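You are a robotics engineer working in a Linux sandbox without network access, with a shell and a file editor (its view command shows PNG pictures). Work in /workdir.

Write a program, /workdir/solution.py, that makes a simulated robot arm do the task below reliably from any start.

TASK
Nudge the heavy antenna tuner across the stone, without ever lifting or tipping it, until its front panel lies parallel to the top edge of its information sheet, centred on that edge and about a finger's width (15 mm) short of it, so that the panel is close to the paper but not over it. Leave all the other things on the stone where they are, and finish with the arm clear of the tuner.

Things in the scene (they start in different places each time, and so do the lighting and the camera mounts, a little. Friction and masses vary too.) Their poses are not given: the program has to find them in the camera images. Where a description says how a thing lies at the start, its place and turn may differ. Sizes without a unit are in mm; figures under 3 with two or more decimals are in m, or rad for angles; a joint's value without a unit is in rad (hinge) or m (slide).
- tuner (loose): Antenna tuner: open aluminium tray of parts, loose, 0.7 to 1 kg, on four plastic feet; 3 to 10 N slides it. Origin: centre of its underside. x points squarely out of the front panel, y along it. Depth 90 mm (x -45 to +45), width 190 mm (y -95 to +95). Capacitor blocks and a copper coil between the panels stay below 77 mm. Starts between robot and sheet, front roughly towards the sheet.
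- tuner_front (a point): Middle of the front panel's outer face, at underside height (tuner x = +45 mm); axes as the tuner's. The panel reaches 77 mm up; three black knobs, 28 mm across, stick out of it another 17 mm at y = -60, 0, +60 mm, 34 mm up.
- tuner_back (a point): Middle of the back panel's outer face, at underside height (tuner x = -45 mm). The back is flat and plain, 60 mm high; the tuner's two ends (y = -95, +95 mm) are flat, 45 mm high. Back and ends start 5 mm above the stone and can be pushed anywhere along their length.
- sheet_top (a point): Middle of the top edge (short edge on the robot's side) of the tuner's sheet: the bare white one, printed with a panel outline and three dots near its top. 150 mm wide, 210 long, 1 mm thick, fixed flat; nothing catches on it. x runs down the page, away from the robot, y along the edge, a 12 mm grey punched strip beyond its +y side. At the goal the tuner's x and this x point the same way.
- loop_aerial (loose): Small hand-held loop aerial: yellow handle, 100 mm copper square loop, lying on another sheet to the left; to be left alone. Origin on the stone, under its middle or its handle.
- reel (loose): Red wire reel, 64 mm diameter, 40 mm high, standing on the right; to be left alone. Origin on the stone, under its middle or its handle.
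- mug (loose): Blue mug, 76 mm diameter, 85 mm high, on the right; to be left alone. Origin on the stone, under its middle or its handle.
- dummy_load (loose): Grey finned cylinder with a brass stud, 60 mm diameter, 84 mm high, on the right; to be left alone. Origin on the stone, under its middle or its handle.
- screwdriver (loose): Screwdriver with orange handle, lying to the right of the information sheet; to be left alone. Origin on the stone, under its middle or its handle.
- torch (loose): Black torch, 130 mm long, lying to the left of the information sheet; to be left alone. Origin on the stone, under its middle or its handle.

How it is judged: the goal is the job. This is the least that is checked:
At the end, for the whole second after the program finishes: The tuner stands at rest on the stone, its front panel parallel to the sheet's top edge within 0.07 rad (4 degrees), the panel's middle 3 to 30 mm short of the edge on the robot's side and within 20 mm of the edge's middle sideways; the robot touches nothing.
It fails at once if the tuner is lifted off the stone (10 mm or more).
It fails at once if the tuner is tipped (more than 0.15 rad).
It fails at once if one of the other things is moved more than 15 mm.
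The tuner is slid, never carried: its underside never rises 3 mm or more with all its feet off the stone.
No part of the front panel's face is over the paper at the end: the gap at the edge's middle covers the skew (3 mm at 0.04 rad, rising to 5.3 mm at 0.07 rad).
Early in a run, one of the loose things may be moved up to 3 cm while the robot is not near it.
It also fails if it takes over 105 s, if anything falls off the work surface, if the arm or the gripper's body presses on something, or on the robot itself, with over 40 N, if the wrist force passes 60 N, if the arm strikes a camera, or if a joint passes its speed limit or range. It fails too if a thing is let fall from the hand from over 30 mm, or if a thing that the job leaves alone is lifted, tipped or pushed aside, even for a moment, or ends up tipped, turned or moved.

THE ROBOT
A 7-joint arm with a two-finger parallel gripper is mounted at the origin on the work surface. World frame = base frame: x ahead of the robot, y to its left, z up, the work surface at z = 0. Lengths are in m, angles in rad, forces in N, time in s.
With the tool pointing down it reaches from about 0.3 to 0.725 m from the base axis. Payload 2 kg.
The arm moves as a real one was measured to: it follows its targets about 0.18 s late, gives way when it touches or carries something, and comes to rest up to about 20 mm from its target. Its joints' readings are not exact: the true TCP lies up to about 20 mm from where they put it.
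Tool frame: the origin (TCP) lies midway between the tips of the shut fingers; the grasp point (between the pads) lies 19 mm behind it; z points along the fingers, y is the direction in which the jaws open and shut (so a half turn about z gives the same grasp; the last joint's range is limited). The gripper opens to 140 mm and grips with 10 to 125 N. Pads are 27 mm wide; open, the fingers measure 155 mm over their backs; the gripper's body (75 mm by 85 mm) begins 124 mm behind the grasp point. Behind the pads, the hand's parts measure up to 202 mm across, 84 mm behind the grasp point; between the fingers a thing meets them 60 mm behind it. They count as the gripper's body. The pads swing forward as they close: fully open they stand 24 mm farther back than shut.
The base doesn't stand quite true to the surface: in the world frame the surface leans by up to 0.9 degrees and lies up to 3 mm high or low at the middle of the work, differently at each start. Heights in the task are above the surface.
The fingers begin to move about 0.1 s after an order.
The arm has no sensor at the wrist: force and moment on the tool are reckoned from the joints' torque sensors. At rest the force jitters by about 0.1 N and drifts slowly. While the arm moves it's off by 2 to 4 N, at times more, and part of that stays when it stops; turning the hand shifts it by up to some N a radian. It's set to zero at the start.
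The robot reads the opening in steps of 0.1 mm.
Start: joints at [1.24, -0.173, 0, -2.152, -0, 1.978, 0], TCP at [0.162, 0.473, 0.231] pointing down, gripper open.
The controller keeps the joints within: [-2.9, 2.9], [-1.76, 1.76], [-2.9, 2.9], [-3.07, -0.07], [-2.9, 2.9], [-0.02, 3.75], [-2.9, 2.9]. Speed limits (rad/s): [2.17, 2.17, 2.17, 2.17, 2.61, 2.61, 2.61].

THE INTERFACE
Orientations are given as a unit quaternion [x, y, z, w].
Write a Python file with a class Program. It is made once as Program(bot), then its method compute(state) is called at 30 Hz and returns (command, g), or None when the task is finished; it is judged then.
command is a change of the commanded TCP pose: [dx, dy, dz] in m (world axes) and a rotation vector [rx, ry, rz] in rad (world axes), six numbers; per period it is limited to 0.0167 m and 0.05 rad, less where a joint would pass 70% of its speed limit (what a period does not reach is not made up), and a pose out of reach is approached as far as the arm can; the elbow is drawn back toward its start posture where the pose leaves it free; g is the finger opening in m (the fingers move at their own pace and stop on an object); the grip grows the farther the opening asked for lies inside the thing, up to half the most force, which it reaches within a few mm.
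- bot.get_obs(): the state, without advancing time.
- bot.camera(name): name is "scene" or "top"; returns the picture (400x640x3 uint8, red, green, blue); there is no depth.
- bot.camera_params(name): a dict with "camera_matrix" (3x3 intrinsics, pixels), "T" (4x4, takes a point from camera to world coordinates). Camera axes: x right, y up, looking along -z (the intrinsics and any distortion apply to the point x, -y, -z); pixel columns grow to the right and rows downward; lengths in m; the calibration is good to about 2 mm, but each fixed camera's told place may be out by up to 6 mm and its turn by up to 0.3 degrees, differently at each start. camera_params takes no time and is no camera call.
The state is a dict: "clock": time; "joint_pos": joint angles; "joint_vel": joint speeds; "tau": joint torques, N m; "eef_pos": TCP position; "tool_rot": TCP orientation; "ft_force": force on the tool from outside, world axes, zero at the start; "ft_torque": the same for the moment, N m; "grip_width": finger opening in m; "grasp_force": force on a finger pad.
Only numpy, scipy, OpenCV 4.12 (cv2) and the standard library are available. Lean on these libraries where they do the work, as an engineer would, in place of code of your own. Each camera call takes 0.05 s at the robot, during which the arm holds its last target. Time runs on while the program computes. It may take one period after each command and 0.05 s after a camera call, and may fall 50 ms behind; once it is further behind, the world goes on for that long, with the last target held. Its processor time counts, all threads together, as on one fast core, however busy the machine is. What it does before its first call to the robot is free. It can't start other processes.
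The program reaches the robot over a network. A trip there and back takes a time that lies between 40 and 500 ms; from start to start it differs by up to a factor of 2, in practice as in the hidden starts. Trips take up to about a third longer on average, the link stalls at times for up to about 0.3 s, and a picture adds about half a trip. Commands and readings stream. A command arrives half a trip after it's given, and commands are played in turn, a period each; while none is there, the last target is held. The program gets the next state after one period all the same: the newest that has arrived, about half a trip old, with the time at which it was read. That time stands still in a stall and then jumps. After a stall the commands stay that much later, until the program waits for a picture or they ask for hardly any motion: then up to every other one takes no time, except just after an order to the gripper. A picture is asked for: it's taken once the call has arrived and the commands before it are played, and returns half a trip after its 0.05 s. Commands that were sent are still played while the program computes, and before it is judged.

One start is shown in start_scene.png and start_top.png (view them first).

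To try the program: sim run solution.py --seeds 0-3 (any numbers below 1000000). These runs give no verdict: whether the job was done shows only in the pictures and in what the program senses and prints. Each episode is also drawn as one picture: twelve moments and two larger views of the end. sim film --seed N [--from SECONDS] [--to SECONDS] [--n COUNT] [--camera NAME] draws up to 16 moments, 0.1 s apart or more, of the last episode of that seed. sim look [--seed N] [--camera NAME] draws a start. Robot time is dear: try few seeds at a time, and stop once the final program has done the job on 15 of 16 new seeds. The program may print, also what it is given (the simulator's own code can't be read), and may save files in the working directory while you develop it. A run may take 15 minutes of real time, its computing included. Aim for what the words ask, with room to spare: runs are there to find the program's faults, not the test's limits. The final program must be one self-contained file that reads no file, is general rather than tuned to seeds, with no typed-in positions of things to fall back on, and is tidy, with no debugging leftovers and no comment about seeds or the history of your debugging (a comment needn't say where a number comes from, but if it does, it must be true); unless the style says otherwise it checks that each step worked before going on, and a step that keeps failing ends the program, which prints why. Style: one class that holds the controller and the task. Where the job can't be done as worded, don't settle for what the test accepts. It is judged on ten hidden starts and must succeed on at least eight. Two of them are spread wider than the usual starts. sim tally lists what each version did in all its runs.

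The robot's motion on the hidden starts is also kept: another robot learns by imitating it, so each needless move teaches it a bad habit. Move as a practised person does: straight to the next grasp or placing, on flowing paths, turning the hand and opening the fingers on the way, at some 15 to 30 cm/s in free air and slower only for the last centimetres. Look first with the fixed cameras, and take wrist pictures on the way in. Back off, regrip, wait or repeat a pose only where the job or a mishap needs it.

View /workdir/start_scene.png

View /workdir/start_top.png

```bash
cd /workdir; ls -la; sim --help; sim run --help; sim look --help; sim film --help; nproc; python3 -c "import cv2,scipy,numpy;print(cv2.__version__,scipy.__version__,numpy.__version__)"
```

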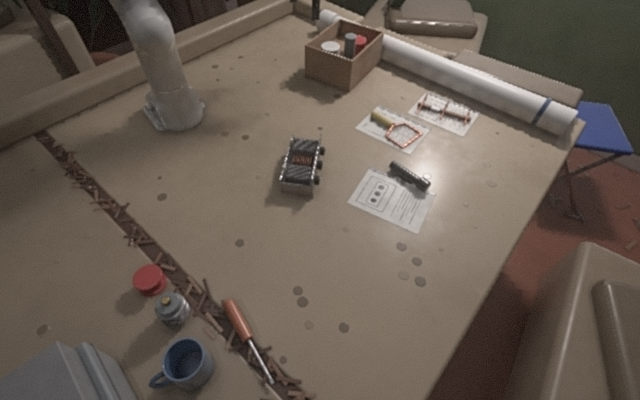

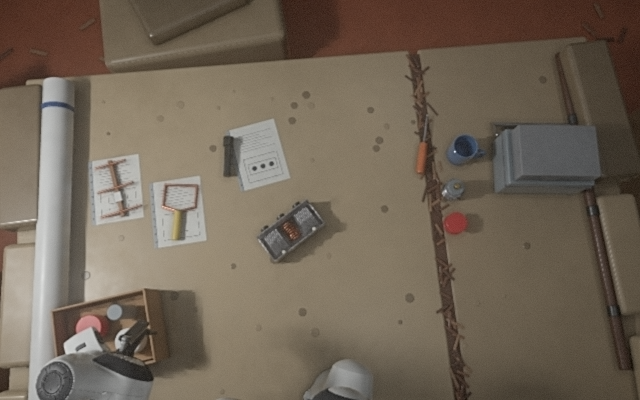

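```text
total 680
drwxr-xr-x  3 agent agent   4096 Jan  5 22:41 .
drwxr-xr-x 23 root  root    4096 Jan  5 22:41 ..
drwxr-xr-x  2 agent agent   4096 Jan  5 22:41 pics
-rw-r--r--  1 agent agent 344712 Jan  1  1970 start_scene.png
-rw-r--r--  1 agent agent 333880 Jan  1  1970 start_top.png
usage: sim [-h] {run,look,film,tally} ...

positional arguments:
  {run,look,film,tally}

options:
  -h, --help            show this help message and exit
usage: sim run [-h] [--seeds SEEDS] [--film] program

positional arguments:
  program

options:
  -h, --help     show this help message and exit
  --seeds SEEDS
  --film
usage: sim look [-h] [--seed SEED] [--camera CAMERA]

options:
  -h, --help       show this help message and exit
  --seed SEED
  --camera CAMERA
usage: sim film [-h] [--seed SEED] [--from START] [--to STOP] [--n N]
                [--camera CAMERA]

options:
  -h, --help       show this help message and exit
  --seed SEED
  --from START
  --to STOP
  --n N
  --camera CAMERA
4
4.12.0 1.16.1 2.3.5
```

```bash
cd /workdir; mkdir -p data; cat > grab.py <<'E'
import numpy as np, pickle, time, os
class Program:
    def __init__(s,bot): s.bot=bot
    def compute(s,st):
        d={'st':st}
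        for c in('top','scene'):
            d[c]=[s.bot.camera(c) for _ in range(2)]; d[c+'_p']=s.bot.camera_params(c)
        k='%d'%(abs(d['top_p']['T'][0][3])*1e7)
        pickle.dump(d,open('data/g_%s.pkl'%k,'wb'))
        print(k,st,d['top_p'],d['scene_p'],s.bot.get_obs()['clock'])
        return None
E
time sim run grab.py --seeds 0-1; ls data pics; sim tally
```

```text
seed 0: ran (2.93 s)
  peaks (forces smoothed over 0.04 s; joint_speed as a share of its limit): {'wrist_N': 0.03, 'joint_speed': 0.0}
  printed:
    2562588 {'clock': 0.0, 'joint_pos': array([ 1.23999796e+00, -1.68489079e-01,  4.14540548e-06, -2.15118212e+00,
           -1.86318594e-07,  1.97850540e+00,  4.00918829e-06]), 'joint_vel': array([-0.00356815, -0.00117945, -0.00289699, -0.00027997,  0.00139608,
            0.00516434,  0.00067728]), 'tau': array([ -0.07585975, -26.57128665,  -0.28768349,  24.15368366,
             0.64762983,   2.59912275,  -0.02838794]), 'eef_pos': array([0.16232676, 0.47268691, 0.22899473]), 'tool_rot': array([ 0.81387722,  0.58103312, -0.00170386,  0.00121694]), 'ft_force': array([0., 0., 0.]), 'ft_torque': array([-0.00139303, -0.00090106, -0.00209534]), 'grasp_force': 0.0, 'grip_width': 0.139932} {'camera_matrix': array([[493.52650847,   0.        , 322.87964993],
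           [  0.        , 493.52650847, 194.7946081 ],
           [  0.        ,   0.        ,   1.        ]]), 'T': array([[-0.0201558 ,  0.97496281, -0.22145262,  0.25625884],
           [-0.9997407 , -0.0220016 , -0.0058711 , -0.01461108],
           [-0.01059641,  0.22127685,  0.97515346,  1.5186918 ],
           [ 0.        ,  0.        ,  0.        ,  1.        ]])} {'camera_matrix': array([[342.74714955,   0.        , 316.27998565],
           [  0.        , 342.74714955, 195.75859662],
           [  0.        ,   0.        ,   1.        ]]), 'T': array([[ 0.762352  , -0.52755438,  0.37484105,  0.93489755],
           [ 0.64713444,  0.61602395, -0.44914531, -0.41669633],
           [ 0.00603751,  0.58497937,  0.8110257 ,  0.8006176 ],
           [ 0.        ,  0.        ,  0.        ,  1.        ]])} 1.5083
seed 1: ran (2.38 s)
  peaks (forces smoothed over 0.04 s; joint_speed as a share of its limit): {'wrist_N': 0.05, 'joint_speed': 0.0}
  printed:
    2574831 {'clock': 0.0, 'joint_pos': array([ 1.24000027e+00, -1.68460441e-01,  5.38200333e-07, -2.15118240e+00,
            5.10463032e-07,  1.97851830e+00, -1.17559775e-06]), 'joint_vel': array([-0.00314203, -0.00018449,  0.00341639,  0.00218897,  0.00162815,
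            0.00253205,  0.00183894]), 'tau': array([ -0.31288002, -26.20604549,  -0.55714871,  24.23177436,
             0.64700702,   2.63246432,  -0.02742471]), 'eef_pos': array([0.16232757, 0.47268814, 0.2289814 ]), 'tool_rot': array([ 0.81387614,  0.5810346 , -0.00171074,  0.00122108]), 'ft_force': array([0., 0., 0.]), 'ft_torque': array([ 0.0020677 , -0.00473081,  0.00139966]), 'grasp_force': 0.0, 'grip_width': 0.139932} {'camera_matrix': array([[493.52650847,   0.        , 322.87964993],
           [  0.        , 493.52650847, 194.7946081 ],
           [  0.        ,   0.        ,   1.        ]]), 'T': array([[-3.43773303e-02,  9.75991081e-01, -2.15080471e-01,
             2.57483155e-01],
           [-9.99372300e-01, -3.54129855e-02, -9.62459663e-04,
             9.90652670e-03],
           [-8.55599364e-03,  2.14912378e-01,  9.76595855e-01,
             1.54117117e+00],
           [ 0.00000000e+00,  0.00000000e+00,  0.00000000e+00,
             1.00000000e+00]])} {'camera_matrix': array([[342.74714955,   0.        , 316.27998565],
           [  0.        , 342.74714955, 195.75859662],
           [  0.        ,   0.        ,   1.        ]]), 'T': array([[ 0.77834971, -0.49080557,  0.39151197,  0.94692365],
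           [ 0.62781969,  0.61220214, -0.48067762, -0.43078684],
           [-0.00376522,  0.61993421,  0.78464476,  0.7589538 ],
           [ 0.        ,  0.        ,  0.        ,  1.        ]])} 1.0167
2 run
data:
g_2562588.pkl
g_2574831.pkl

pics:
version 1, grab.py: 2 runs, on seeds 0-1; peak wrist force 0 N, highest fall 0 mm, largest shift of a thing to be left alone 0 mm
The program as it stands hasn't run.

real	0m4.063s
user	0m0.038s
sys	0m0.000s
```

```bash
cd /workdir; sed -i "s/print(k,st.*/print(k,s.bot.get_obs()['clock'])/" grab.py; sim run grab.py --seeds 2-11 | grep -v peaks | grep -v printed; sim look --seed 20 --camera top; ls pics
```

```text
seed 2: ran (2.84 s)
    2457186 1.4167
seed 3: ran (2.83 s)
    2398908 1.4083
seed 4: ran (2.86 s)
    2530198 1.4
seed 5: ran (2.96 s)
    2487358 1.5583
seed 6: ran (2.31 s)
    2918701 0.9417
seed 7: ran (2.46 s)
    2244713 1.0833
seed 8: ran (2.89 s)
    2783180 1.4833
seed 9: ran (2.83 s)
    2642875 1.4
seed 10: ran (2.96 s)
    2909688 1.525
seed 11: ran (2.97 s)
    2363125 1.4917
10 run
picture: /workdir/pics/look_1.png
look_1.png
```

```bash
cd /workdir; i=0; for k in 2562588 2574831 2457186 2398908 2530198 2487358 2918701 2244713 2783180 2642875 2909688 2363125; do mv data/g_$k.pkl data/s$i.pkl; i=$((i+1)); done
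cat > v.py <<'E'
import numpy as np,cv2,pickle
def load(i): return pickle.load(open(f'data/s{i}.pkl','rb'))
def proj(p,P):
    T=np.array(p['T']);K=p['camera_matrix'];c=(P-T[:3,3])@T[:3,:3]*[1,-1,-1]
    return (c[...,:2]/c[...,2:])*K[0,0]+K[:2,2]
def ortho(im,p,z=0,x=(0.25,0.85),y=(-0.25,0.35),r=0.001):
    X,Y=np.meshgrid(np.arange(x[1],x[0],-r),np.arange(y[1],y[0],-r),indexing='ij')
    uv=proj(p,np.stack([X,Y,X*0+z],-1)).astype('f4')
    return cv2.remap(im,uv[...,0],uv[...,1],cv2.INTER_CUBIC)
def save(n,ims,c):
    cv2.imwrite(n,np.vstack([np.hstack(ims[i:i+c]) for i in range(0,len(ims),c)])[...,::-1])
if __name__=='__main__':
    D=[load(i) for i in range(12)]
    for c in('top','scene'):
        save(f'o_{c}.png',[ortho(d[c][0],d[c+'_p'],x=(.2,.95),y=(-.35,.55),r=.002) for d in D],4)
    save('z.png',[cv2.resize(D[0][c][0][y:y+170,x:x+170],None,fx=5,fy=5,interpolation=cv2.INTER_CUBIC) for c,x,y in(('top',190,105),('scene',270,100))],2)
E
python3 v.py
```

View /workdir/o_top.png

View /workdir/o_scene.png

View /workdir/z.png

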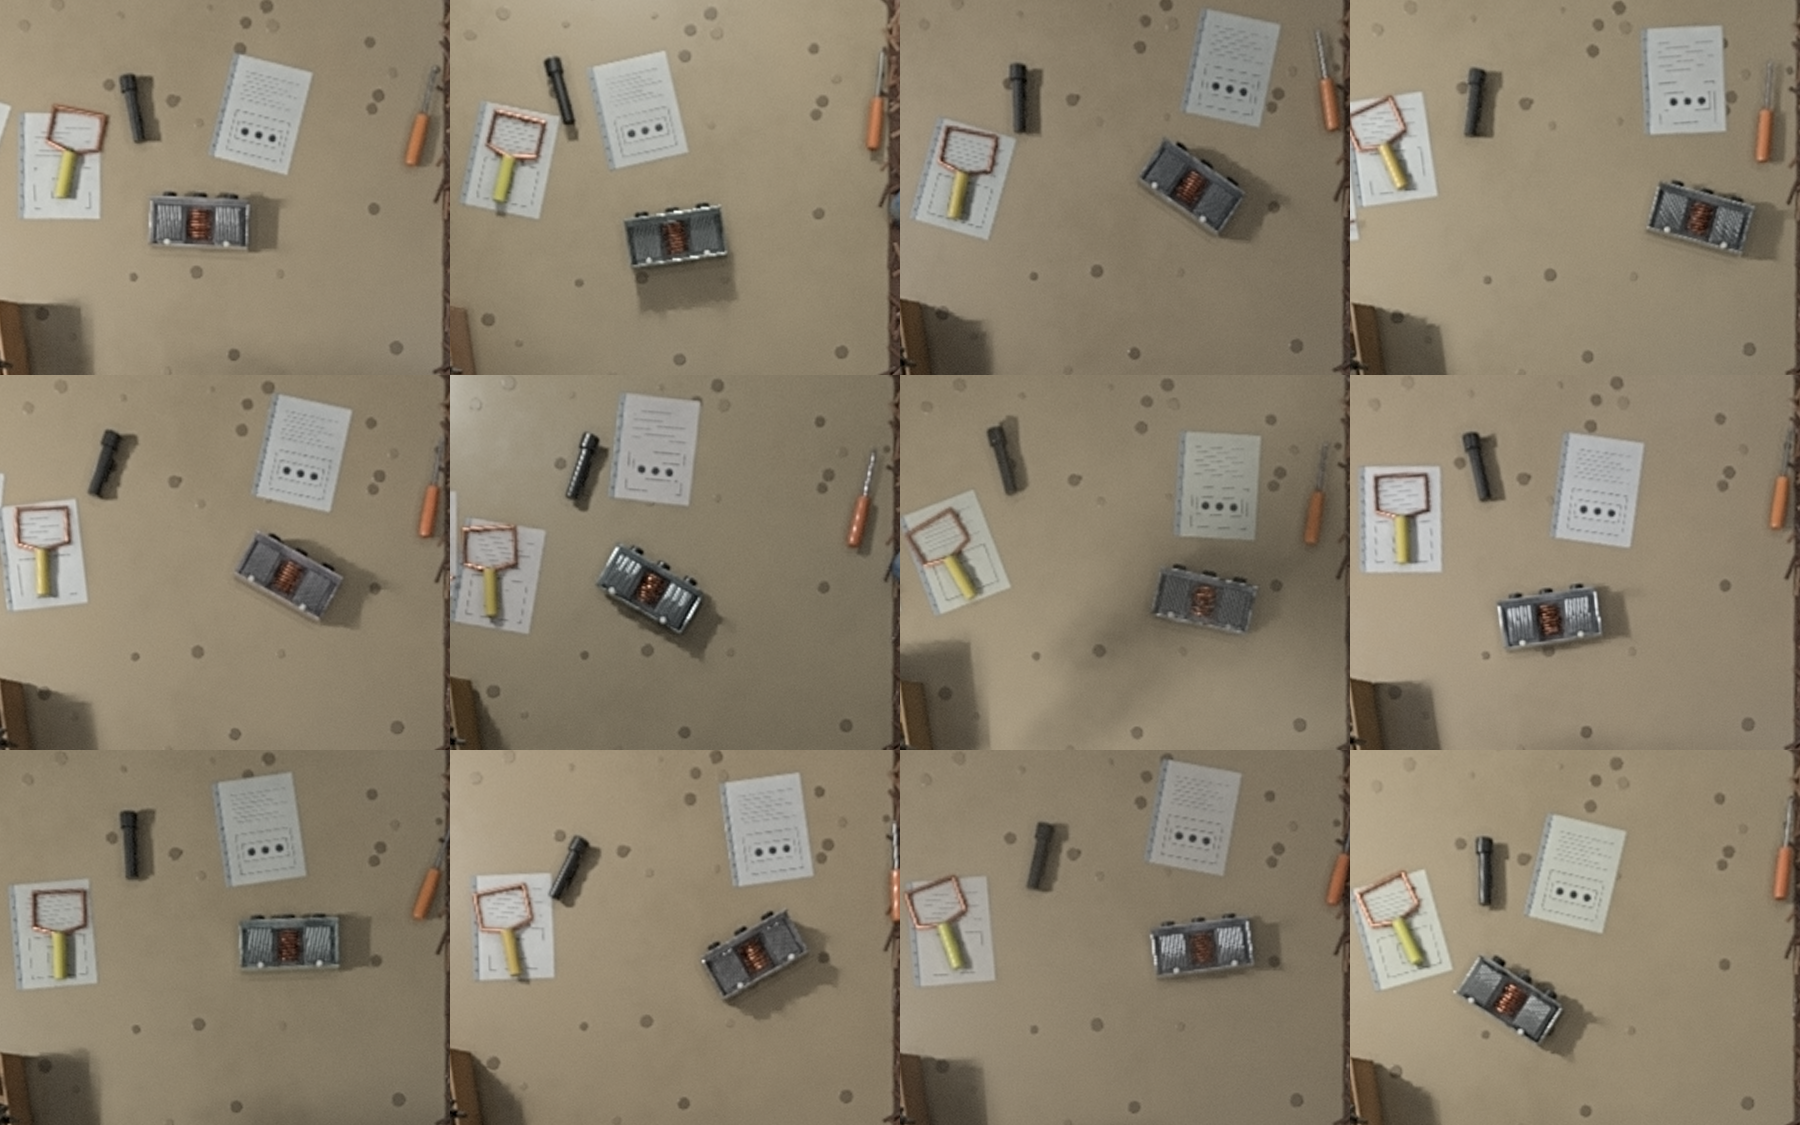

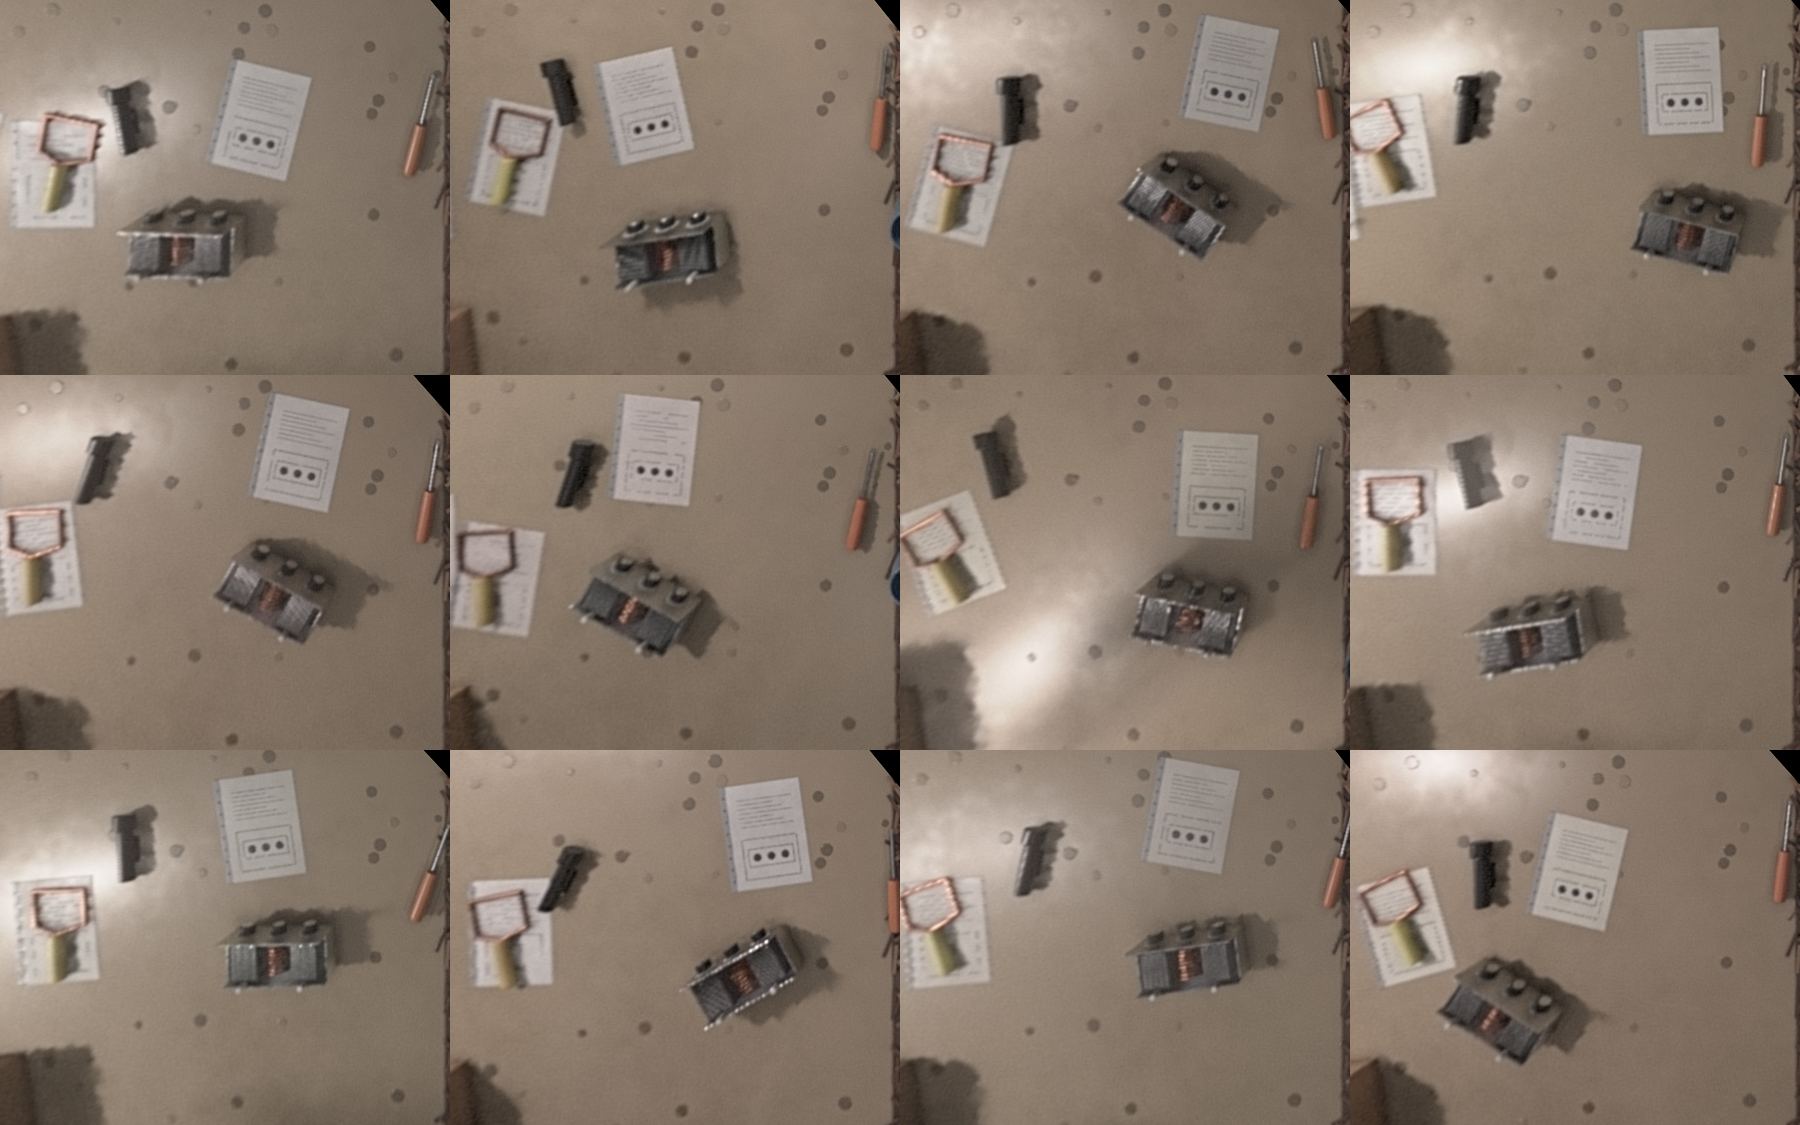

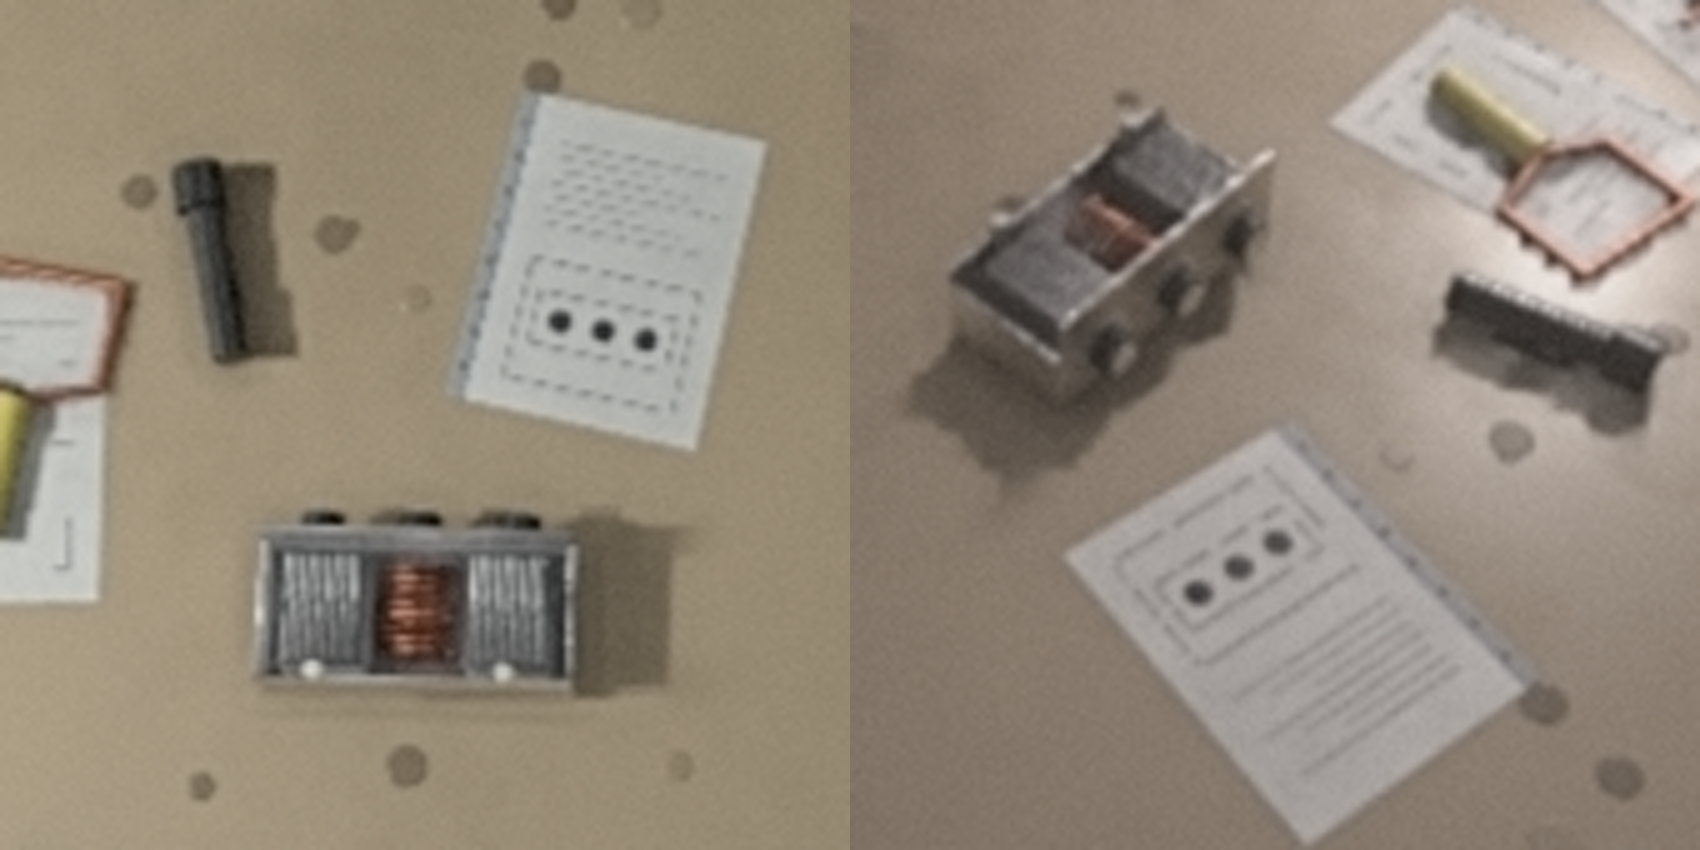

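```bash
cd /workdir; cat > geo.py <<'E'
from v import *
from scipy.optimize import minimize
D=[load(i) for i in range(12)]
def W(p,P):
    c,s=np.cos(p[2]),np.sin(p[2]);return P@np.array([[c,s,0],[-s,c,0],[0,0,1]])+[p[0],p[1],0]
def samp(im,p,P):
    uv=proj(p,P).astype('f4');return cv2.remap(im,uv[...,0],uv[...,1],cv2.INTER_CUBIC)
poses=[]
for d in D:
    im=np.mean(d['top'],0).astype('f4')
    o=ortho(im,d['top_p'],z=.055,x=(.3,.7),y=(-.3,.4),r=.002)
    o=cv2.GaussianBlur(o,(0,0),1)
    f=np.dstack([o.mean(2)/100,4*(o[...,0]-o[...,2])/o.sum(2)*3]).astype('f4')
    best=(-1,)
    for a in np.arange(-.9,.9,.02):
        g=-np.arange(-60,61)*.002;X,Y=np.meshgrid(g,g,indexing='ij');x=X*np.cos(a)+Y*np.sin(a);y=-X*np.sin(a)+Y*np.cos(a)
        t=np.zeros(X.shape+(2,),'f4')+np.float32([1.3,1.2]);t[(abs(x)<.045)&(abs(y)<.095)]=[.9,0];t[(abs(x)<.028)&(abs(y)<.02)]=[.7,3]
        r=cv2.matchTemplate(f,t,cv2.TM_CCOEFF_NORMED);_,m,_,l=cv2.minMaxLoc(r)
        if m>best[0]:best=(m,.7-(l[1]+60)*.002,.4-(l[0]+60)*.002,a)
    print(np.round(best,3));poses.append(best[1:])
ims=[]
for d,p in zip(D,poses):
  for c in('top','scene'):
    uv=proj(d[c+'_p'],np.array([p[0],p[1],.04])).astype(int);h=45 if c=='top' else 50
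    ims.append(cv2.resize(np.mean(d[c],0).astype('u1')[uv[1]-h:uv[1]+h,uv[0]-h:uv[0]+h],(450,450),interpolation=cv2.INTER_CUBIC))
save('z.png',ims[2:14],4)
X,Y=np.meshgrid(np.arange(.08,-.08,-.0002),np.arange(.12,-.12,-.0002),indexing='ij')
a=np.mean([samp(np.mean(d['top'],0).astype('f4'),d['top_p'],W(p,np.stack([X,Y,X*0+.06],-1))) for d,p in zip(D,poses)],0)*1.4
a[::50,::5]=255;a[::5,::50]=255
save('avg.png',[a],1)
E
python3 geo.py
```

View /workdir/z.png

View /workdir/avg.png

```text
[ 0.832  0.494  0.148 -0.04 ]
[0.84  0.468 0.096 0.14 ]
[ 0.861  0.566 -0.03  -0.62 ]
[ 0.858  0.506 -0.144 -0.24 ]
[ 0.851  0.538 -0.024 -0.48 ]
[ 0.813  0.516  0.146 -0.54 ]
[ 0.848  0.494 -0.056 -0.22 ]
[0.835 0.454 0.146 0.16 ]
[ 0.862  0.552 -0.026  0.02 ]
[ 0.832  0.53  -0.054  0.54 ]
[ 0.821  0.546 -0.052  0.12 ]
[ 0.805  0.444  0.222 -0.56 ]
[ WARN:0@6.038] global loadsave.cpp:1063 imwrite_ Unsupported depth image for selected encoder is fallbacked to CV_8U.
```

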